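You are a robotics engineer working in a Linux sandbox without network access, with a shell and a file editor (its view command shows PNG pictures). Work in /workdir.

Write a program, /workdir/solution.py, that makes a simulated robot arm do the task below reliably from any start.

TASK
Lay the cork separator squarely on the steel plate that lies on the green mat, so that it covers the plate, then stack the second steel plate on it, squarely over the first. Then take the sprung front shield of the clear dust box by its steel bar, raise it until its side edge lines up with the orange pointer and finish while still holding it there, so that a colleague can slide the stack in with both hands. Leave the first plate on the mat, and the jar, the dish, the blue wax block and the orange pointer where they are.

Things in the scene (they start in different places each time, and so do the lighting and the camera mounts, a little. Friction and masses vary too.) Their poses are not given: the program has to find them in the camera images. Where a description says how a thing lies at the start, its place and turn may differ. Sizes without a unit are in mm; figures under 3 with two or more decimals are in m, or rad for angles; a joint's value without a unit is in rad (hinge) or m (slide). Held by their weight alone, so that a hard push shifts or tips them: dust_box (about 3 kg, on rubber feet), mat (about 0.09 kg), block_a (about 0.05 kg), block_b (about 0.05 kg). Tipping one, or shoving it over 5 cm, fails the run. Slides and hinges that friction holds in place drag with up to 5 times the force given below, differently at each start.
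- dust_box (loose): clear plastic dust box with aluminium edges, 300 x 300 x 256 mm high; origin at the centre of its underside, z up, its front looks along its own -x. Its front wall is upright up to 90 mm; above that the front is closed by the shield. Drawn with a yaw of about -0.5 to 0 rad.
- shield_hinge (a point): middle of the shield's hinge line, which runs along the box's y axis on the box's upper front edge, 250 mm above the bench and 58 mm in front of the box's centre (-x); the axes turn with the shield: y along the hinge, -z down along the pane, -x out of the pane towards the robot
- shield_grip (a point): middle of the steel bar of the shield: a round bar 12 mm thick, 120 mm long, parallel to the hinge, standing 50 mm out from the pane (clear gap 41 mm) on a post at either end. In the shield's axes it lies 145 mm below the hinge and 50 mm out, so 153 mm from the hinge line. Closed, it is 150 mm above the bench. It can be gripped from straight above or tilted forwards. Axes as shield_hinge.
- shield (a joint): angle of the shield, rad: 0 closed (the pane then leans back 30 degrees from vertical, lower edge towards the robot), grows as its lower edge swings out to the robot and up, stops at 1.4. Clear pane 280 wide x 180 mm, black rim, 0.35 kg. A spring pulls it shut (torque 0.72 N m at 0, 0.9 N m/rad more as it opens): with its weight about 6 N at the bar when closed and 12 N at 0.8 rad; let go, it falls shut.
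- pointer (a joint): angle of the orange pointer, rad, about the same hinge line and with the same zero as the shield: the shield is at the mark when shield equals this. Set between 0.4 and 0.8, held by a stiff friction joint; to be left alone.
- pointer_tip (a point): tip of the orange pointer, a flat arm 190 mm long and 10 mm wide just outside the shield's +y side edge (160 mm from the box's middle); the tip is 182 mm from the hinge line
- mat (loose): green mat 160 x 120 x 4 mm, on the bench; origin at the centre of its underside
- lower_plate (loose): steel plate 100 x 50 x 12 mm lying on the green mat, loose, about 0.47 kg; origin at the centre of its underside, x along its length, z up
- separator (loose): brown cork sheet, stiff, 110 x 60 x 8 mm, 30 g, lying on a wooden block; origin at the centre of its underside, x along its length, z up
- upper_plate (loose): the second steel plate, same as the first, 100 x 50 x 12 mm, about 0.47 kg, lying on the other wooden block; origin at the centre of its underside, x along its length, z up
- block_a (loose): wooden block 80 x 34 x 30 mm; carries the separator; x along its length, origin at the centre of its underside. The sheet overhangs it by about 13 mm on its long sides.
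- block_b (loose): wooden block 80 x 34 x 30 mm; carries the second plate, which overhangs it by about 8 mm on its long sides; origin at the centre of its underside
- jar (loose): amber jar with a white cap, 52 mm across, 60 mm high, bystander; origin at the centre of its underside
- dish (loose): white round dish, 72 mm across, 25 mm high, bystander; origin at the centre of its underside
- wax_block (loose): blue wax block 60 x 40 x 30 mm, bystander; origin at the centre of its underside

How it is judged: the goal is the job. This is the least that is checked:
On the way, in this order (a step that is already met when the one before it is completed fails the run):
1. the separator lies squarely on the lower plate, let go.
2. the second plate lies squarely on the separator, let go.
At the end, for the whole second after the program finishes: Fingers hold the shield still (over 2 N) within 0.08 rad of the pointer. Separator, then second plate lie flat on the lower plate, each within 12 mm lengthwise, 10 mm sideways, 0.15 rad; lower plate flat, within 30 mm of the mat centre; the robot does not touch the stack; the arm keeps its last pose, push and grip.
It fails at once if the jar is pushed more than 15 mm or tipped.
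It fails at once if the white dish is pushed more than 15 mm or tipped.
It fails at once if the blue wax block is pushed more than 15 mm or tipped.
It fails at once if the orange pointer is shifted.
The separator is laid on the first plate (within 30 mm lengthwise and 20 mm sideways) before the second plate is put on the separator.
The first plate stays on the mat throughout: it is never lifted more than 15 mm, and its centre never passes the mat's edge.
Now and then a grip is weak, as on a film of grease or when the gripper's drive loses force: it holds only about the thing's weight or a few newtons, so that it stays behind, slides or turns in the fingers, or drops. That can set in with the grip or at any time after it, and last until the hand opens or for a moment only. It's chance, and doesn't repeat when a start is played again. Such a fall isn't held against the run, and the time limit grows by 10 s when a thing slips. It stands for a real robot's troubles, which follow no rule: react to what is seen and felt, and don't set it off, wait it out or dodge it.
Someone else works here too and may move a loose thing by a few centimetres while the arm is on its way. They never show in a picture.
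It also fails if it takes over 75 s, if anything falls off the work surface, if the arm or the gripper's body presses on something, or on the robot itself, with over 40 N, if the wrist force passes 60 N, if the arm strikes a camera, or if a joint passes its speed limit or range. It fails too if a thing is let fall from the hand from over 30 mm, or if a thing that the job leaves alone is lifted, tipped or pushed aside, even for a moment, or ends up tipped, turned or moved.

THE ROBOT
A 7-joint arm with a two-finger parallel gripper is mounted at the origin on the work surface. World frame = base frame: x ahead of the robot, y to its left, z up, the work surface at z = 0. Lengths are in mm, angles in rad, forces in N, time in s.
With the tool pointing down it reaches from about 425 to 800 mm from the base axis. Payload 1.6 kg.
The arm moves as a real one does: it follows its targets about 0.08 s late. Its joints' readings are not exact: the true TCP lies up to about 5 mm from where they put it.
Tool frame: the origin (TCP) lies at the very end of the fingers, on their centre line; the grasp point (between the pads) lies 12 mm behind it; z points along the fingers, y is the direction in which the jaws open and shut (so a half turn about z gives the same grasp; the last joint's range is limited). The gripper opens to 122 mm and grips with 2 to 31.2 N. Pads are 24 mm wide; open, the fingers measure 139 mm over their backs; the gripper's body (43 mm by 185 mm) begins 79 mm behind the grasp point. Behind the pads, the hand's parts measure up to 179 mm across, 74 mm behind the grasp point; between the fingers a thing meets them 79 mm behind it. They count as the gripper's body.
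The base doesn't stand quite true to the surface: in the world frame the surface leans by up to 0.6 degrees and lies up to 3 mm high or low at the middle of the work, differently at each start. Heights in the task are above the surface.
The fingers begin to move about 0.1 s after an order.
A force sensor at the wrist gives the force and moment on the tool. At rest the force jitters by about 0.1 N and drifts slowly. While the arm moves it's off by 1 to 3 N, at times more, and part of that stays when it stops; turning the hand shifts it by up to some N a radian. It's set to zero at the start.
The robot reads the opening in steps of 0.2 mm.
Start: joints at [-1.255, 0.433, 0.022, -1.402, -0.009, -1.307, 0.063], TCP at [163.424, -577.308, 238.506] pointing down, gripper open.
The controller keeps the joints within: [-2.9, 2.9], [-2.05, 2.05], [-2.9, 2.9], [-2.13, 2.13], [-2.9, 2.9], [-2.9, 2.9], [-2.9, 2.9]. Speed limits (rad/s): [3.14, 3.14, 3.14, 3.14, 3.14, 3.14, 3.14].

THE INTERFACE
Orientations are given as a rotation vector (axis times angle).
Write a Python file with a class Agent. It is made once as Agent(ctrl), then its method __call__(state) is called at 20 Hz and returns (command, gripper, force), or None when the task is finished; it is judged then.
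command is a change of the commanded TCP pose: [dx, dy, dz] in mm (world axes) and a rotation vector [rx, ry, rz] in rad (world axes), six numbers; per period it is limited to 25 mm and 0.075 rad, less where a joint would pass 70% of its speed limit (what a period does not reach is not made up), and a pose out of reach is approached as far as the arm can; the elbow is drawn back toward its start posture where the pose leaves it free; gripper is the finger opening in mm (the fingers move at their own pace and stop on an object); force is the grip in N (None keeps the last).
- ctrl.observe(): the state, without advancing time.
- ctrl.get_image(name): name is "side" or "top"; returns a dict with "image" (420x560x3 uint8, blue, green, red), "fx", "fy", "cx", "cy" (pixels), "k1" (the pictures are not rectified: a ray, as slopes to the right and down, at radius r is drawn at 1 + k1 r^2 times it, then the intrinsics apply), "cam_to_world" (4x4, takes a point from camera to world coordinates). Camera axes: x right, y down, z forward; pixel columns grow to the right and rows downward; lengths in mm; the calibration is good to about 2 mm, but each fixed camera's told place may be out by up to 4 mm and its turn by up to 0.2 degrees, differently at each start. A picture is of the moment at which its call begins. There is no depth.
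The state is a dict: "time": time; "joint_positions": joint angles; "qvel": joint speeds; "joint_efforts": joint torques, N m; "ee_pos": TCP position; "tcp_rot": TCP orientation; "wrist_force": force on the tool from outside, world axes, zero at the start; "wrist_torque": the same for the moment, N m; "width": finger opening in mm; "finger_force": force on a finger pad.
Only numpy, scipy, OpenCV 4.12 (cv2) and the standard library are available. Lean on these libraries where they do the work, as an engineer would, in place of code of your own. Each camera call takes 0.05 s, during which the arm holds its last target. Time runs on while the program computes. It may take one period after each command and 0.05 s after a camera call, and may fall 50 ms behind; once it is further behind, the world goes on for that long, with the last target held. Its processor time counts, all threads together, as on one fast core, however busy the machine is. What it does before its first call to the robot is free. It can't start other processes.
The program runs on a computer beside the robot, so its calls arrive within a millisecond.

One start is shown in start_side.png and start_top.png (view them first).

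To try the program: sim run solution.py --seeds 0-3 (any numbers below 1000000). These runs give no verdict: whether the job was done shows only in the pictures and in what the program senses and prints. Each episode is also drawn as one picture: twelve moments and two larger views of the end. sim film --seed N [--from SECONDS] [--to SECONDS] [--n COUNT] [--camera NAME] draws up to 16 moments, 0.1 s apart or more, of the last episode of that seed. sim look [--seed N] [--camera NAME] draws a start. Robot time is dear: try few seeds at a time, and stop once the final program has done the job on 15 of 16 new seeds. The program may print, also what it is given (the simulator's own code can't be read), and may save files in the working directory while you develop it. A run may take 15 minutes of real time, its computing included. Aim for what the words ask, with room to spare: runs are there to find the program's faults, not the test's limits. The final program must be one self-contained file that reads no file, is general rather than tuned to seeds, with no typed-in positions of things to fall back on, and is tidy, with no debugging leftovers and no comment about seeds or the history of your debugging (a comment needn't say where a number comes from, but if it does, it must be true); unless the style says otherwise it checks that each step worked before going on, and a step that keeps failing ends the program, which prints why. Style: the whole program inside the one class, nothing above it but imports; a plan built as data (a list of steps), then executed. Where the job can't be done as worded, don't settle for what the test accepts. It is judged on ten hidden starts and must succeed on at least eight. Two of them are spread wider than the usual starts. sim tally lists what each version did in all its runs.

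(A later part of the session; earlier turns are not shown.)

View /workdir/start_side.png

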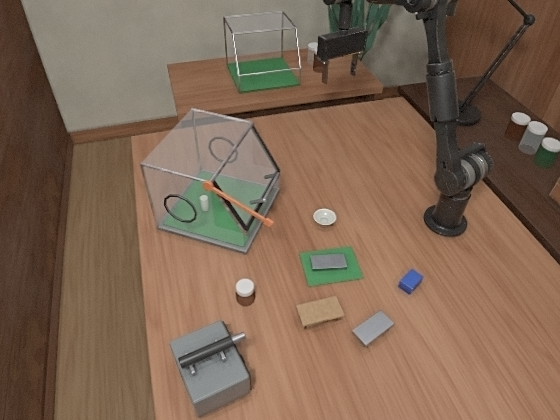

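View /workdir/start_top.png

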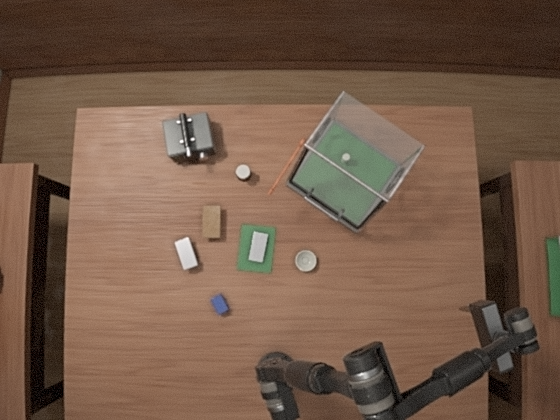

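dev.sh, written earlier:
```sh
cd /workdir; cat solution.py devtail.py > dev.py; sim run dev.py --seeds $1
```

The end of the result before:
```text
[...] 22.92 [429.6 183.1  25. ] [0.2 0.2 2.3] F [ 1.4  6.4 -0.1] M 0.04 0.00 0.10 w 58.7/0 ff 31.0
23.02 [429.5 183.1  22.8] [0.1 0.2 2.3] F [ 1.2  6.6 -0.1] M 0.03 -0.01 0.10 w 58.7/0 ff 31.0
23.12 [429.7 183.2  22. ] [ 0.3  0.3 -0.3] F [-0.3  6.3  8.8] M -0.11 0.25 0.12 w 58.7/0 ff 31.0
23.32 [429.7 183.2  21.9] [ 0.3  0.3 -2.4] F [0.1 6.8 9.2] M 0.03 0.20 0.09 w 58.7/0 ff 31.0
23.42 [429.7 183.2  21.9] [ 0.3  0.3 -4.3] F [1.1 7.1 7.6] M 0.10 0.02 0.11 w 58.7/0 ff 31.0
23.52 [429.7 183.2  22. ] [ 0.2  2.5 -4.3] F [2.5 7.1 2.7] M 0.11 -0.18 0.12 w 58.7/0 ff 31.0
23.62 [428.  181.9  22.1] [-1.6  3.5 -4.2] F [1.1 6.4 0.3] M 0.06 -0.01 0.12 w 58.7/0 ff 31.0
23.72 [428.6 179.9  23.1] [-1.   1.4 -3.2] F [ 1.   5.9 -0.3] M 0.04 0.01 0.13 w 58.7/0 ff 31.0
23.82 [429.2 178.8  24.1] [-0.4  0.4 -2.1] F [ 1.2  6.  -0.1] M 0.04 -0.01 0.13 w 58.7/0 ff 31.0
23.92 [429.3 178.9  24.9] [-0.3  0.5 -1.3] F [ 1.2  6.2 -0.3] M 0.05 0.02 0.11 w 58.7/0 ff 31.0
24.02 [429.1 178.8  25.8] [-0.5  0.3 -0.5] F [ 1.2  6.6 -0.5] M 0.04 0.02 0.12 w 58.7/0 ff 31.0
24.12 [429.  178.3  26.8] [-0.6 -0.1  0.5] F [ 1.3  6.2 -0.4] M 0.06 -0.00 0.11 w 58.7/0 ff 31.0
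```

```bash
cd /workdir; python3 - <<'E'
import pickle,numpy as np
L=pickle.load(open('logs/438_168.pkl','rb'))[0]
print([(round(l[0]['time'],1),int(np.abs(l[0]['qvel']).argmax()),np.abs(l[0]['qvel']).max().round(2)) for l in L if np.abs(l[0]['qvel']).max()>1.7])
s=open('solution.py').read()
def rep(a,b):
    global s
    assert s.count(a)==1,a
    s=s.replace(a,b)
def block(a,b,new):
    global s
    i=s.index(a); j=s.index(b,i); s=s[:i]+new+s[j:]
rep("np.r_[pos - self.pos + trim, (rot * self.rot.inv()).as_rotvec()]","np.r_[pos - self.pos, (rot * self.rot.inv()).as_rotvec()] + trim")
block("            error = self.pos - self.state[\"ee_pos\"]","            yield from self.wait(0.15)",'''            error = self.pos - self.state["ee_pos"]
            twist = (self.rot * Rotation.from_rotvec(self.state["tcp_rot"]).inv()).as_rotvec()
            if np.linalg.norm(error) < tolerance and np.linalg.norm(twist) < 0.02:
                return
            for share in np.diff(self.ease(0.2), prepend=0):
                yield from self.send(self.pos, self.rot, 0.8 * share * np.r_[np.clip(error, -12, 12), twist])
''')
rep("    def fingers(self",'''    def lift_off(self, direction):
        """Backs away from a touch, and waits until the sticking joints have really followed."""
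        contact = np.array(self.state["ee_pos"])
        yield from self.move(self.pos + 12 * direction)
        for _ in range(20):
            if (self.state["ee_pos"] - contact) @ direction > 5:
                return
            yield from self.wait(self.PERIOD)

    def fingers(self''')
rep("distance / 230","distance / 255")
block("    def still_there","    def step_back",'''    def has_moved(self, name, hidden=()):
        """Looks for a thing at and round its last place, and keeps where it is now."""
        known = self.poses[name]
        views = self.look(hidden)
        pose, score, _ = self.refine(views, name, known)
        if score > self.CLEAR_FIT and (np.abs(self.offset(pose, known)) < [3, 3, 0.06]).all():
            return False
        if not known[4:].any():
            pose, score, _ = self.find(views, name, known, known[2], 90, 3)
        self.require(score > self.GOOD_FIT, f"cannot see the {name}")
        if (np.abs(self.offset(pose, known)) < [3, 3, 0.06]).all():
            return False
        print(f"{self.state['time']:.1f} s: the {name} has moved")
        self.poses[name] = pose
        return True

''')
rep("GOOD_FIT = 0.6","GOOD_FIT, CLEAR_FIT = 0.6, 0.9")
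block("    def pick(","    def held_solid",'''    def pick(self, name):
        """Feels for the top of a piece, grips it across its width and lifts it."""
        _, width, thickness, _ = self.SHAPES[name]
        self.opening = 24
        on_block = name not in self.lost
        if not on_block:
            yield from self.locate(name)
        self.lost.add(name)
        for _ in range(self.ATTEMPTS):
            goal = self.goal(name)
            pose = self.facing(self.poses[name], goal[3])
            shift, lean = self.choose_grasp([pose, goal])
            yield from self.travel(*self.hover_pose(pose, (shift, lean, 0)))
            if not self.has_moved(name):
                break
        down = self.turn(pose).apply([0, 0, -1.0])
        yield from self.move(*self.tool_pose(pose, (shift, lean, -13)), limit=8)
        yield from self.settle(2.5)
        self.require((yield from self.touch(down, 26)), f"felt no {name}")
        height_error = (self.state["ee_pos"] - self.tool_pose(pose, (shift, lean, 0))[0]) @ down / down[2]
        if on_block:
            self.hand_shift[2] -= height_error
        else:
            pose[2] += height_error
        yield from self.lift_off(-down)
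        yield from self.fingers(width + 28)
        if self.has_moved(name):
            pose = self.facing(np.r_[self.poses[name][:2], pose[2], self.poses[name][3:]], goal[3])
            yield from self.move(self.pos - 25 * down)
            yield from self.move(*self.tool_pose(pose, (shift, lean, -37)), limit=8)
        top, rot = self.tool_pose(pose, (shift, lean, 0))
        yield from self.move(top - 5 * down, rot, limit=8)
        if not (yield from self.touch(down, 5 + thickness - 2.2, 4, 30)):
            yield from self.settle(1)
        depth = (self.state["ee_pos"] - top) @ down
        self.require(depth > 3.5, f"the fingers do not get down beside the {name}")
        yield from self.fingers(0, self.FULL_GRIP)
        self.require(abs(self.state["width"] - width) < 4, f"the fingers did not shut on the {name}")
        self.held, self.grasp = (name, width), np.array([shift, lean, depth])
        yield from self.move(*self.hover_pose(pose, self.grasp))

''')
rep('("separator", "lower_plate"), "pick separator"),\n            ("lay','("separator",), "pick separator"),\n            ("lay')
rep('self.pick, ("upper_plate", "separator")','self.pick, ("upper_plate",)')
block('        yield from self.travel(*self.hover_pose(self.goal(name), self.grasp))\n        yield from self.wait(0.1)','        goal = self.goal(name)\n        pos, rot','''        for _ in range(self.ATTEMPTS):
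            yield from self.travel(*self.hover_pose(self.goal(name), self.grasp))
            yield from self.wait(0.1)
            if not self.has_moved(support, [self.held_solid()]):
                break
            self.poses["lower_plate"][[0, 1, 3]] = self.poses[support][[0, 1, 3]]
''')
rep("yield from self.move(self.pos - 4 * down)","yield from self.lift_off(-down)")
rep("np.hypot(along, across) < 2.5","np.hypot(along, across) < 3.2")
open('solution.py','w').write(s)
E
time sh dev.sh 2-5
```

```text
[(49.2, 6, np.float64(1.8)), (49.3, 6, np.float64(1.93)), (49.3, 6, np.float64(2.05)), (49.4, 6, np.float64(2.15)), (49.4, 6, np.float64(2.22)), (49.5, 6, np.float64(2.1)), (49.5, 6, np.float64(2.22)), (49.6, 6, np.float64(2.14)), (49.6, 6, np.float64(2.11)), (49.7, 6, np.float64(2.04)), (49.7, 6, np.float64(1.95)), (49.8, 6, np.float64(1.76))]
seed 2: ran (57.34 s, 1.09 s of it while the program computed)
  peaks (forces smoothed over 0.04 s; joint_speed as a share of its limit): {'wrist_N': 13.14, 'joint_speed': 0.5}
  printed:
    0.0 >> survey hs [0. 0. 0.]
         0.1 find lower_plate [578.04  80.97  16.     0.22] d  score 1.20 seen 1.00
         0.1 find separator [560.05 190.66  38.    -0.01] d  score 1.11 seen 1.00
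         0.1 find upper_plate [394.43 313.61  42.     0.05] d  score 1.29 seen 1.00
    0.1 >> pick separator hs [0. 0. 0.]
         grasp (-8, -0.08)
         5.7 refine separator [559.72 190.6   38.    -0.     0.     0.  ] d [-0.33 -0.07  0.  ] score 1.10 seen 0.95
         8.8 refine separator [556.82 189.83  38.     0.06   0.     0.  ] d [-3.23 -0.86  0.07] score 0.98 seen 0.75
         8.8 find separator [556.75 189.86  38.     0.06] d [-3.3  -0.82  0.07] score 0.97 seen 0.70
    8.8 s: the separator has moved
    12.8 >> lay separator hs [ 0.    0.   -3.54]
         13.9 refine lower_plate [577.73  80.14  16.     0.22   0.     0.  ] d [-0.48 -0.75 -0.  ] score 1.47 seen 0.50
         15.9 find separator [579.15  82.57  24.     0.22] d [1.44 1.31 0.  ] score 1.16 seen 0.60
    17.0 >> check separator hs [ 0.    0.   -3.54]
         17.9 find separator [579.01  82.31  24.     0.23] d [1.24 1.09 0.  ] score 1.20 seen 1.00
    17.9 >> pick plate hs [ 0.    0.   -3.54]
         grasp (-8, -0.08)
         19.3 refine upper_plate [393.07 312.14  42.     0.09   0.     0.  ] d [-1.43 -1.4   0.04] score 1.31 seen 0.67
         21.7 refine upper_plate [392.62 313.31  42.     0.05   0.     0.  ] d [-1.82 -0.2   0.  ] score 1.32 seen 0.61
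    24.6 >> lay plate hs [ 0.    0.   -3.83]
         26.3 refine separator [578.98  83.59  24.     0.21   0.     0.  ] d [ 0.26  1.25 -0.02] score 1.21 seen 0.60
         27.9 find upper_plate [576.18  83.35  36.     0.22] d [-1.28  2.73  0.  ] score 0.98 seen 0.56
    29.0 >> check plate hs [ 0.    0.   -3.83]
         29.9 find upper_plate [578.01  84.06  36.     0.22] d [ 0.65  3.02 -0.  ] score 1.17 seen 1.00
    29.9 >> grip bar hs [ 0.    0.   -3.83]
         box [ 715.72 -287.2     0.     -0.71] 2.25 [ 716.39 -287.23    0.     -0.7 ]
    34.8 >> raise shield hs [-0.24  0.2  -3.93]
         shield 0.630 c 0.35 ptr 0.636 cmd 0.636 F [-1.79 -0.44 -9.57] [-0.24  0.2  -3.93]
         shield 0.610 c 0.39 ptr 0.636 cmd 0.636 F [ -2.24  -1.23 -10.02] [-0.24  0.2  -3.93]
         shield 0.660 c 0.38 ptr 0.636 cmd 0.662 F [ -1.61  -1.4  -10.25] [-0.24  0.2  -3.93]
         shield 0.610 c 0.36 ptr 0.636 cmd 0.638 F [ -1.45  -0.8  -10.2 ] [-0.24  0.2  -3.93]
         shield 0.660 c 0.38 ptr 0.636 cmd 0.664 F [  2.59  -1.21 -10.43] [-0.24  0.2  -3.93]
         shield 0.610 c 0.38 ptr 0.636 cmd 0.640 F [-0.93 -0.05 -9.97] [-0.24  0.2  -3.93]
         shield 0.660 c 0.38 ptr 0.636 cmd 0.666 F [  2.79  -1.39 -10.22] [-0.24  0.2  -3.93]
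         shield 0.620 c 0.38 ptr 0.636 cmd 0.642 F [ -0.25  -0.26 -10.04] [-0.24  0.2  -3.93]
    44.1 s, raise shield: the shield does not stay at the pointer
    47.4 >> grip bar hs [ 0.   -0.   -3.65]
         box [ 717.25 -286.75    0.     -0.71] 2.2 [ 716.39 -287.23    0.     -0.7 ]
    51.7 >> raise shield hs [-0.07  0.06 -3.68]
         shield 0.610 c 0.39 ptr 0.636 cmd 0.636 F [  2.55  -2.01 -10.35] [-0.07  0.06 -3.68]
         shield 0.650 c 0.38 ptr 0.636 cmd 0.662 F [  1.61  -3.19 -10.49] [-0.07  0.06 -3.68]
         shield 0.650 c 0.38 ptr 0.636 cmd 0.662 F [  0.5   -4.59 -10.32] [-0.07  0.06 -3.68]
    The stack is built and the shield is held at the pointer.
    log 573_65
seed 3: ran (34.52 s, 2.02 s of it while the program computed)
  peaks (forces smoothed over 0.04 s; joint_speed as a share of its limit): {'wrist_N': 6.08, 'joint_speed': 0.43}
  printed:
    0.0 >> survey hs [0. 0. 0.]
         0.1 find lower_plate [521.52 180.56  16.     0.67] d  score 1.07 seen 1.00
         0.1 find separator [423.03 278.7   38.    -0.39] d  score 1.04 seen 1.00
         0.1 find upper_plate [646.71 209.2   42.    -0.65] d  score 1.39 seen 1.00
    0.1 >> pick separator hs [0. 0. 0.]
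         6.3 refine separator [423.07 279.04  38.    -0.39   0.     0.  ] d [-0.1   0.32 -0.01] score 1.04 seen 0.80
         9.9 refine separator [419.09 277.93  38.    -0.43   0.     0.  ] d [-3.37 -2.21 -0.04] score 0.90 seen 0.70
         9.9 find separator [482.69 258.89  38.     0.67] d [62.72  4.15  1.06] score 0.37 seen 0.90
    9.9 s, pick separator: cannot see the separator
    10.9 >> pick separator hs [0.   0.   0.08]
         12.5 refine separator [418.3  280.51  11.24  -0.38   0.     0.  ] d [ 0.82 -0.11  0.04] score 0.76 seen 1.00
         12.5 refine separator [393.88  86.82  10.04   0.57   0.     0.  ] d [-3.42 -0.48  0.04] score 0.49 seen 1.00
         12.5 refine separator [423.46 207.96   6.72   0.71   0.     0.  ] d [-1.35  3.48  0.09] score 0.47 seen 1.00
         12.5 refine separator [418.48 277.45  25.7   -0.37   0.     0.  ] d [ 0.99 -0.19 -0.05] score 0.92 seen 1.00
         12.5 refine separator [413.87 267.32  20.78  -0.38   0.     0.  ] d [-1.12  1.09 -0.07] score 0.83 seen 1.00
         12.5 refine separator [408.77 281.55  23.97  -0.4    0.     0.  ] d [ 2.83  1.56 -0.08] score 0.65 seen 1.00
         12.5 refine separator [418.79 275.02  35.18  -0.39   0.     0.  ] d [-1.69 -0.66  0.03] score 1.07 seen 1.00
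         12.5 refine separator [653.13 136.1   36.95  -0.53   0.     0.  ] d [ 1.74  0.04 -0.01] score 0.46 seen 1.00
         12.5 refine separator [397.98 217.4   34.27  -0.38   0.     0.  ] d [-4.01 -2.37  0.04] score 0.55 seen 1.00
         12.5 refine separator [418.36 275.01  34.89  -0.38  -0.04   0.01] d [-0.39 -0.17  0.01] score 1.08 seen 1.00
         14.6 refine separator [418.84 275.1   35.18  -0.39   0.     0.  ] d [ 0.02  0.09 -0.01] score 0.94 seen 0.85
         18.1 refine separator [416.47 273.31  35.18  -0.38   0.     0.  ] d [-1.5  -2.46  0.01] score 0.87 seen 0.65
         18.1 find separator [397.9  219.54  35.18  -0.54] d [  1.52 -59.27  -0.15] score 0.54 seen 0.60
    18.1 s, pick separator: cannot see the separator
    19.1 >> pick separator hs [0.   0.   0.08]
         20.7 refine separator [416.05 279.37  12.09  -0.36   0.     0.  ] d [ 0.46  0.44 -0.05] score 0.70 seen 1.00
         20.7 refine separator [394.29  88.08   9.7    0.56   0.     0.  ] d [-3.77 -0.16  0.04] score 0.47 seen 1.00
         20.7 refine separator [378.95 194.13   0.78  -0.29   0.     0.  ] d [-0.2  -1.09  0.03] score 0.43 seen 1.00
         20.7 refine separator [416.09 276.83  22.63  -0.37   0.     0.  ] d [ 0.36  0.88 -0.06] score 0.90 seen 1.00
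         20.7 refine separator [411.28 265.34  20.67  -0.38   0.     0.  ] d [-1.52  0.81 -0.06] score 0.80 seen 1.00
         20.7 refine separator [402.78  90.64  15.75   0.52   0.     0.  ] d [ 3.37 -4.78 -0.  ] score 0.38 seen 1.00
         20.7 refine separator [416.57 273.31  35.46  -0.37   0.     0.  ] d [ 0.98  0.53 -0.06] score 1.06 seen 1.00
         20.7 refine separator [396.49 215.08  33.68  -0.37   0.     0.  ] d [-3.22 -2.56  0.05] score 0.54 seen 1.00
         20.7 refine separator [652.47 134.26  38.19  -0.6    0.     0.  ] d [ 0.41 -0.73 -0.07] score 0.48 seen 1.00
         20.7 refine separator [416.24 273.6   33.59  -0.36  -0.03  -0.06] d [-0.41  0.15  0.02] score 1.04 seen 1.00
         22.7 refine separator [416.29 273.78  35.46  -0.38   0.     0.  ] d [-0.44  0.34 -0.01] score 0.88 seen 0.85
         22.7 find separator [416.17 273.52  35.46  -0.38] d [-0.45  0.06 -0.  ] score 0.87 seen 0.85
         25.2 refine separator [414.12 271.73  35.46  -0.35   0.     0.  ] d [-1.7  -2.37  0.02] score 0.81 seen 0.65
         25.2 find separator [396.84 220.2   35.46  -0.58] d [  1.06 -56.65  -0.2 ] score 0.52 seen 0.60
    25.2 s, pick separator: cannot see the separator
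    26.1 >> pick separator hs [0.   0.   0.08]
         27.7 refine separator [413.97 275.51  20.33  -0.36   0.     0.  ] d [-0.47  0.08  0.06] score 0.91 seen 1.00
         27.7 refine separator [394.38  87.     9.27   0.56   0.     0.  ] d [-5.44  0.55  0.04] score 0.52 seen 1.00
         27.7 refine separator [424.27 204.75   5.61   0.76   0.     0.  ] d [1.68 0.52 0.02] score 0.45 seen 1.00
         27.7 refine separator [414.57 271.75  35.46  -0.36   0.     0.  ] d [ 1.27 -3.26 -0.05] score 1.06 seen 1.00
         27.7 refine separator [409.69 263.68  21.08  -0.36   0.     0.  ] d [-1.73 -0.11 -0.04] score 0.79 seen 1.00
         27.7 refine separator [402.63  89.75  13.51   0.55   0.     0.  ] d [ 0.75 -6.34  0.14] score 0.40 seen 1.00
         27.7 refine separator [414.72 271.79  35.83  -0.36   0.     0.  ] d [ 0.48 -0.32 -0.05] score 1.06 seen 1.00
         27.7 refine separator [394.77 213.96  34.02  -0.36   0.     0.  ] d [-3.68 -3.04  0.06] score 0.56 seen 1.00
         27.7 refine separator [652.89 134.21  38.19  -0.59   0.     0.  ] d [ 1.33  0.73 -0.06] score 0.48 seen 1.00
         27.7 refine separator [414.05 271.67  34.82  -0.36  -0.04   0.03] d [-0.45 -0.26  0.01] score 1.07 seen 1.00
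         29.8 refine separator [414.19 271.71  35.46  -0.36   0.     0.  ] d [-0.33 -0.17  0.  ] score 0.87 seen 0.80
         29.8 find separator [414.28 271.73  35.46  -0.37] d [-0.26 -0.12 -0.  ] score 0.86 seen 0.85
         32.3 refine separator [412.49 269.66  35.46  -0.33   0.     0.  ] d [-1.19 -2.7   0.03] score 0.72 seen 0.65
         32.3 find separator [477.9  257.47  35.46   0.55] d [64.27  9.22  0.91] score 0.41 seen 1.00
    32.3 s, pick separator: cannot see the separator
    Giving up: 'pick separator' failed 4 times.
    log 514_157
seed 4: ran (39.48 s, 1.02 s of it while the program computed)
  peaks (forces smoothed over 0.04 s; joint_speed as a share of its limit): {'wrist_N': 10.28, 'joint_speed': 0.4}
  printed:
    0.0 >> survey hs [0. 0. 0.]
         0.1 find lower_plate [506.36 215.79  16.     0.61] d  score 1.21 seen 1.00
         0.1 find separator [519.82 348.53  38.     0.53] d  score 1.06 seen 1.00
         0.1 find upper_plate [419.68 413.04  42.     0.24] d  score 1.26 seen 1.00
    0.1 >> pick separator hs [0. 0. 0.]
         6.1 refine separator [520.21 348.58  38.     0.53   0.     0.  ] d [ 0.36 -0.15  0.  ] score 0.99 seen 1.00
         9.5 refine separator [516.04 347.91  38.     0.54   0.     0.  ] d [-3.58  1.38  0.01] score 1.11 seen 0.95
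         9.5 find separator [515.86 348.01  38.     0.53] d [-3.68  1.56  0.01] score 1.10 seen 1.00
    9.5 s: the separator has moved
    13.5 >> lay separator hs [ 0.  0. -6.]
         14.6 refine lower_plate [506.05 216.02  16.     0.61   0.     0.  ] d [-0.12  0.37 -0.  ] score 1.34 seen 0.28
         16.3 find separator [506.13 216.72  24.     0.61] d [ 0.34  0.89 -0.  ] score 1.22 seen 0.80
    17.4 >> check separator hs [ 0.  0. -6.]
         18.3 find separator [506.3  217.13  24.     0.61] d [ 0.72  1.13 -0.  ] score 1.07 seen 1.00
    18.3 >> pick plate hs [ 0.  0. -6.]
         19.5 refine upper_plate [418.69 413.42  42.     0.21   0.     0.  ] d [-0.87  0.6  -0.02] score 1.24 seen 0.89
         22.0 refine upper_plate [418.89 413.41  42.     0.22   0.     0.  ] d [-0.68  0.54 -0.02] score 1.29 seen 0.94
    24.2 >> lay plate hs [ 0.    0.   -6.31]
         25.6 refine separator [506.59 217.19  24.     0.63   0.     0.  ] d [ 0.27 -0.12  0.02] score 1.20 seen 0.55
         27.3 find upper_plate [505.69 217.23  36.     0.61] d [ 0.27  1.57 -0.  ] score 1.30 seen 0.67
    28.4 >> check plate hs [ 0.    0.   -6.31]
         29.3 find upper_plate [506.35 217.    36.     0.62] d [0.68 0.99 0.01] score 1.30 seen 1.00
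    29.3 >> grip bar hs [ 0.    0.   -6.31]
         box [ 745.22 -305.01    0.     -0.72] 2.16 [ 746.33 -304.5     0.     -0.71]
    34.8 >> raise shield hs [-1.64  1.41 -6.98]
         shield 0.640 c 0.41 ptr 0.654 cmd 0.654 F [  4.9   -2.92 -12.6 ] [-1.89  1.63 -7.08]
         shield 0.650 c 0.41 ptr 0.654 cmd 0.654 F [  4.34  -3.85 -12.57] [-1.89  1.63 -7.08]
    The stack is built and the shield is held at the pointer.
    log 508_198
seed 5: ran (42.22 s, 1.02 s of it while the program computed)
  peaks (forces smoothed over 0.04 s; joint_speed as a share of its limit): {'wrist_N': 9.82, 'joint_speed': 0.57}
  printed:
    0.0 >> survey hs [0. 0. 0.]
         0.1 find lower_plate [603.33  96.35  16.    -0.41] d  score 1.10 seen 1.00
         0.1 find separator [589.05 386.4   38.     0.06] d  score 1.41 seen 1.00
         0.1 find upper_plate [429.94 366.73  42.    -0.14] d  score 1.27 seen 1.00
    0.1 >> pick separator hs [0. 0. 0.]
         grasp (-16, -0.4)
         6.9 refine separator [588.7  386.24  38.     0.06   0.     0.  ] d [-0.37 -0.14 -0.  ] score 1.50 seen 0.95
         10.3 refine separator [587.82 385.15  38.     0.11   0.     0.  ] d [-1.31 -1.18  0.06] score 1.54 seen 0.65
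    13.5 >> lay separator hs [ 0.    0.   -5.39]
         15.1 refine lower_plate [602.45  95.93  16.    -0.41   0.     0.  ] d [-0.64 -0.74 -0.  ] score 1.35 seen 0.50
         17.0 find separator [604.38  96.54  24.    -0.41] d [ 0.89  0.58 -0.  ] score 1.16 seen 0.50
    18.1 >> check separator hs [ 0.    0.   -5.39]
         19.0 find separator [604.54  96.26  24.    -0.38] d [1.15 0.39 0.03] score 1.12 seen 1.00
    19.0 >> pick plate hs [ 0.    0.   -5.39]
         grasp (-16, -0.4)
         20.5 refine upper_plate [428.87 365.12  42.    -0.09   0.     0.  ] d [-0.83 -1.75  0.05] score 1.31 seen 0.72
         23.0 refine upper_plate [429.42 366.41  42.    -0.13   0.     0.  ] d [-0.47 -0.39  0.01] score 1.31 seen 0.78
    25.2 >> lay plate hs [ 0.    0.   -4.64]
         26.9 refine separator [605.12  97.49  24.    -0.37   0.     0.  ] d [0.09 1.36 0.  ] score 1.17 seen 0.50
         28.4 find upper_plate [602.08  95.48  36.    -0.41] d [-0.8 -1.3 -0. ] score 1.14 seen 0.61
    29.5 >> check plate hs [ 0.    0.   -4.64]
         31.0 find upper_plate [602.33  95.61  36.    -0.39] d [-0.62 -1.08  0.01] score 1.20 seen 1.00
    31.0 >> grip bar hs [ 0.    0.   -4.64]
         box [ 645.9  -238.17    0.     -0.61] 2.44 [ 646.08 -237.88    0.     -0.6 ]
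    37.3 >> raise shield hs [-0.85  0.59 -4.96]
         shield 0.390 c 0.66 ptr 0.412 cmd 0.412 F [ 7.03 -3.56 -7.32] [-1.81  1.25 -5.36]
         shield 0.410 c 0.64 ptr 0.412 cmd 0.435 F [ 6.65 -3.06 -7.79] [-2.36  1.63 -5.56]
         shield 0.410 c 0.65 ptr 0.412 cmd 0.435 F [ 6.39 -3.35 -7.48] [-2.36  1.63 -5.56]
    The stack is built and the shield is held at the pointer.
    log 615_84
seed 2 drawn, picture: /workdir/pics/film_30_2.png
seed 3 drawn, picture: /workdir/pics/film_30_3.png
seed 4 drawn, picture: /workdir/pics/film_30_4.png
seed 5 drawn, picture: /workdir/pics/film_30_5.png
4 run

real	0m49.784s
user	0m0.020s
sys	0m0.010s
```

```bash
cd /workdir; python3 tr.py 514_157 7.9 9.6; python3 tr.py 573_65 37 42 4; cat > rp.py <<'E'
import pickle,sys,numpy as np,cv2
np.set_printoptions(precision=2,suppress=True,linewidth=200)
exec(open('solution.py').read())
def replay(tag):
    L,I,poses,cs,hs=pickle.load(open(f'logs/{tag}.pkl','rb'))
    for k in range(0,len(I),2):
        d={n:x for _,n,x in I[k:k+2]}
        class C:
            def get_image(s,n): return d[n]
        A=Agent(C()); A.state=I[k][0]; A.camera_shift=cs; A.hand_shift=hs; A.poses=dict(poses)
        yield A,A.look(),d
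E
cat > t5.py <<'E'
from rp import *
R=list(replay('573_65')); A,V,d=R[0]; A.measure_box(V); sb=A.side_box
T=[]
for A,V,d in R[-9:-7]:
    print(A.state['time'],np.array([[A.ridge(V[1],'dark',sb,a,A.RIM[k:k+1],3) for a in np.arange(.56,.72,.01)] for k in range(3)]))
    k=6;im=cv2.resize(d['side']['image'],None,fx=k,fy=k,interpolation=2); ang=A.fit_shield(V[1],sb)[0]
    for L in A.RIM: cv2.polylines(im,[np.int32(((A.project(V[1],A.on_shield(sb,ang,L))+.5)*k-.5))],False,(255,0,0),1)
    c=A.project(V[1],A.on_shield(sb,ang,[0,0,-90]))*k; T.append(cv2.getRectSubPix(im,(800,800),(float(c[0]),float(c[1]))))
cv2.imwrite('/tmp/o.png',np.hstack(T))
E
python3 t5.py
```

View /tmp/o.png

View /workdir/pics/film_30_5.png

```text
7.92 [422.9 269.5  51.2] [-0.1 -9.2  0.2] F [-1.8 -0.1 -0. ] M 0.00 0.04 0.00 w 24.0/24 ff 0.0
7.97 [425.7 270.2  51. ] [ 2.7 -8.5  0. ] F [-1.1 -0.2 -0.6] M -0.05 -0.01 -0.01 w 24.0/24 ff 0.0
8.03 [426.6 271.6  51.3] [ 3.6 -7.1  0.3] F [-1.5  0.3  0.6] M 0.02 0.03 -0.01 w 24.0/24 ff 0.0
8.07 [425.7 272.3  51.2] [ 2.6 -6.4  0.2] F [-1.4  0.1 -0.2] M 0.02 0.05 -0.01 w 24.0/24 ff 0.0
8.12 [425.  272.7  51.1] [ 2.  -6.   0.1] F [-1.4 -0.  -0.3] M 0.01 0.03 -0.02 w 24.0/24 ff 0.0
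8.18 [424.8 272.9  51.1] [ 1.8 -5.8  0.1] F [-1.4  0.1 -0.6] M 0.01 0.03 -0.00 w 24.0/24 ff 0.0
8.22 [424.8 272.9  51.1] [ 1.7 -5.8  1.2] F [-1.4  0.  -0.5] M -0.01 0.03 0.01 w 24.0/24 ff 0.0
8.28 [424.7 272.9  51.1] [ 1.6 -5.8  2.3] F [-1.6  0.2 -0.3] M 0.03 0.03 -0.02 w 24.0/24 ff 0.0
8.32 [424.5 272.9  50.6] [ 1.4 -5.8  2.9] F [-1.5 -0.1 -0.2] M 0.00 0.03 0.00 w 24.0/24 ff 0.0
8.38 [424.4 273.1  49.5] [ 1.4 -5.6  2.9] F [-1.5 -0.1 -0.4] M 0.01 0.02 0.00 w 24.0/24 ff 0.0
8.43 [424.7 273.4  48.6] [ 1.7 -5.3  3.1] F [-1.2 -0.2 -0.2] M 0.00 0.02 -0.02 w 24.0/24 ff 0.0
8.47 [424.8 273.6  47.6] [ 1.8 -5.1  3.2] F [-1.5  0.  -0.2] M 0.01 0.03 -0.00 w 24.0/24 ff 0.0
8.53 [425.  273.8  46.5] [ 2.  -4.9  3.2] F [-1.2  0.1 -0.5] M 0.01 0.03 0.00 w 24.0/24 ff 0.0
8.57 [425.3 274.1  45.6] [ 2.3 -4.6  3.4] F [-1.   0.2 -0.4] M 0.02 0.02 0.02 w 24.0/24 ff 0.0
8.62 [425.5 274.2  44.6] [ 2.4 -4.5  3.5] F [-1.3  0.4 -0.4] M -0.01 0.02 0.00 w 24.0/24 ff 0.0
8.68 [425.7 274.4  43.6] [ 2.7 -4.3  3.6] F [-1.3  0.3 -0.2] M 0.01 0.03 -0.00 w 24.0/24 ff 0.0
8.72 [425.9 274.6  42.6] [ 2.9 -4.1  3.7] F [-1.2  0.3 -0.4] M 0.01 0.02 0.00 w 24.0/24 ff 0.0
8.78 [426.2 274.7  41.6] [ 3.1 -4.   3.8] F [-1.3  0.7 -0.3] M 0.02 0.00 -0.00 w 24.0/24 ff 0.0
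8.82 [425.8 274.5  40.4] [ 2.8 -4.2  3.7] F [-1.7  0.3 -0.4] M 0.01 0.04 -0.00 w 24.0/24 ff 0.0
8.88 [425.4 274.2  39. ] [ 2.4 -4.5  3.4] F [-1.6 -0.1 -0.4] M 0.02 0.03 -0.01 w 24.0/24 ff 0.0
8.93 [425.3 274.1  37.9] [ 2.3 -4.6  0.1] F [-1.9  0.1  4.8] M 0.13 0.06 -0.01 w 24.0/24 ff 3.4
8.97 [425.3 274.   37.9] [ 2.3 -4.7 -0.6] F [-1.6  0.2  4.5] M 0.06 0.04 0.02 w 24.0/24 ff 2.4
9.03 [425.3 274.   37.9] [ 2.3 -4.7 -3.7] F [-1.6  0.3  3.7] M 0.08 0.05 0.00 w 24.0/24 ff 2.1
9.07 [425.3 274.   38. ] [ 2.2 -4.7 -8. ] F [-0.5  1.1  2.4] M 0.14 -0.15 -0.02 w 24.0/24 ff 1.3
9.12 [424.  273.1  38.1] [  0.9  -5.6 -11. ] F [0.5 0.8 0.7] M 0.14 -0.20 -0.01 w 24.0/24 ff 0.7
9.18 [420.1 270.4  39. ] [ -3.   -8.3 -10.8] F [-1.4 -0.  -1. ] M 0.01 0.05 -0.02 w 24.0/24 ff 0.0
9.22 [418.3 268.7  41.7] [ -4.7 -10.   -8.1] F [-1.9  0.1 -0.9] M -0.00 0.06 -0.02 w 24.0/24 ff 0.0
9.28 [420.4 269.9  44.4] [-2.6 -8.8 -5.4] F [-1.9 -0.2 -0.1] M -0.00 0.03 0.00 w 24.0/88 ff 0.0
9.32 [423.1 271.8  45.9] [ 0.  -6.9 -3.9] F [-0.5  0.5 -0.3] M 0.07 -0.07 0.01 w 24.0/88 ff 0.0
9.38 [423.1 272.   46.7] [ 0.  -6.7 -3.1] F [-1.7  0.2 -0.3] M 0.01 0.04 -0.01 w 24.0/88 ff 0.0
9.43 [422.9 271.9  47.1] [-0.1 -6.8 -2.6] F [-1.8 -0.  -0.3] M 0.01 0.03 0.01 w 28.3/88 ff 0.0
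9.47 [423.2 272.2  47.7] [ 0.2 -6.5 -2.1] F [-1.4 -0.1 -0.3] M 0.01 0.01 -0.01 w 36.1/88 ff 0.0
9.53 [423.5 272.5  48.2] [ 0.5 -6.2 -1.6] F [-1.3 -0.1 -0.2] M 0.01 0.02 0.01 w 45.3/88 ff 0.0
9.57 [423.7 272.7  48.7] [ 0.7 -6.  -1.1] F [-1.3  0.1 -0.1] M 0.00 0.02 -0.00 w 54.9/88 ff 0.0
37.09 [ 550.5 -149.6  224.1] [-1.5 -1.8 -3.5] F [ -3.1   2.4 -10.2] M -0.47 -0.41 0.17 w 11.3/0 ff 31.0
37.29 [ 551.  -150.   225.4] [-1.1 -2.2 -2.2] F [ -3.4   2.1 -10.3] M -0.53 -0.40 0.20 w 11.3/0 ff 31.0
37.49 [ 551.1 -150.   225.6] [-1.  -2.2 -2.1] F [ -3.7   2.4 -10.1] M -0.49 -0.33 0.20 w 11.3/0 ff 31.0
37.79 [ 551.1 -150.   225.5] [-0.9 -2.2 -2.1] F [ -3.8   1.8 -10. ] M -0.61 -0.29 0.27 w 11.3/0 ff 31.0
37.99 [ 551.5 -149.4  225.5] [-0.5 -1.6 -2.2] F [ -4.    1.2 -10.3] M -0.67 -0.33 0.26 w 11.3/0 ff 31.0
38.29 [ 551.7 -148.5  225.5] [-0.2 -0.7 -2.9] F [ -4.3   1.4 -10.5] M -0.64 -0.27 0.20 w 11.3/0 ff 31.0
38.49 [ 551.8 -148.6  229.4] [ 0.2 -1.1 -1.7] F [ -3.3   0.7 -11.7] M -0.69 -0.35 0.19 w 11.3/0 ff 31.0
38.69 [ 551.6 -148.4  231.9] [ 0.  -1.1  0.1] F [ -3.1   1.  -11.4] M -0.70 -0.42 0.17 w 11.3/0 ff 31.0
38.89 [ 551.1 -148.   231.2] [-0.4 -0.7 -0.5] F [ -3.6   1.3 -11. ] M -0.69 -0.33 0.21 w 11.3/0 ff 31.0
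39.09 [ 551.2 -148.   230.9] [-0.4 -0.7 -0.8] F [ -3.7   1.2 -10.8] M -0.72 -0.31 0.20 w 11.3/0 ff 31.0
39.39 [ 551.8 -148.5  230.4] [-0.  -0.9  0.6] F [ -5.4   1.7 -10.1] M -0.65 -0.10 0.22 w 11.3/0 ff 31.0
39.59 [ 553.5 -149.2  224.6] [ 1.5 -1.4 -3.4] F [-5.2  2.  -9.5] M -0.62 -0.23 0.17 w 11.3/0 ff 31.0
39.79 [ 552.9 -148.7  223.8] [ 0.9 -1.  -4.1] F [-4.1  1.9 -9.4] M -0.68 -0.31 0.16 w 11.3/0 ff 31.0
39.99 [ 552.3 -148.2  225.4] [ 0.3 -0.5 -2.6] F [ -3.9   2.  -10.4] M -0.62 -0.32 0.15 w 11.3/0 ff 31.0
40.29 [ 552.2 -148.2  226.3] [ 0.3 -0.5 -2.3] F [ -3.3   1.7 -10.6] M -0.57 -0.37 0.12 w 11.3/0 ff 31.0
40.49 [ 551.5 -147.8  228.7] [-0.1 -0.4 -2.7] F [  0.8   0.4 -11.8] M -0.76 -1.07 0.00 w 11.3/0 ff 31.0
40.69 [ 551.2 -147.6  234.4] [-0.3 -0.2  2.3] F [  1.5   0.5 -12.2] M -0.74 -1.06 -0.03 w 11.3/0 ff 31.0
40.89 [ 551.2 -147.6  232.8] [-0.3 -0.2  0.7] F [  0.9   1.1 -11.5] M -0.73 -1.02 0.00 w 11.3/0 ff 31.0
41.09 [ 551.2 -147.6  231.6] [-0.3 -0.2 -0.5] F [  0.5   1.4 -11. ] M -0.68 -0.98 0.00 w 11.3/0 ff 31.0
41.39 [ 551.3 -147.6  231. ] [-0.5 -0.1  0.8] F [ -1.3   2.2 -10.7] M -0.53 -0.70 0.01 w 11.3/0 ff 31.0
41.59 [ 552.2 -148.2  225. ] [ 0.2 -0.5 -3.4] F [-3.8  2.8 -9.4] M -0.48 -0.41 0.10 w 11.3/0 ff 31.0
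41.79 [ 552. -148.  224.] [ 0.1 -0.3 -4.3] F [-3.9  2.7 -9.8] M -0.51 -0.39 0.08 w 11.3/0 ff 31.0
41.99 [ 552.  -148.   225.7] [ 0.1 -0.3 -2.6] F [ -3.3   2.7 -10.2] M -0.51 -0.43 0.08 w 11.3/0 ff 31.0
40.0917 [[ 0.36  0.4   0.44  0.47  0.49  0.49  0.48  0.46  0.44  0.42  0.39  0.35  0.3   0.23  0.16  0.1 ]
 [-0.01  0.04  0.06  0.09  0.12  0.15  0.15  0.13  0.09  0.02 -0.   -0.02 -0.05 -0.07 -0.05 -0.04]
 [ 0.19  0.19  0.19  0.19  0.2   0.21  0.21  0.23  0.25  0.26  0.28  0.3   0.32  0.35  0.38  0.4 ]]
41.0917 [[ 0.16  0.18  0.21  0.24  0.29  0.34  0.4   0.45  0.48  0.5   0.49  0.47  0.44  0.41  0.36  0.31]
 [-0.17 -0.15 -0.1  -0.03  0.03  0.09  0.14  0.19  0.17  0.18  0.17  0.12  0.05  0.01 -0.02 -0.05]
 [ 0.18  0.18  0.18  0.18  0.19  0.2   0.21  0.22  0.24  0.25  0.27  0.3   0.32  0.35  0.37  0.39]]
```

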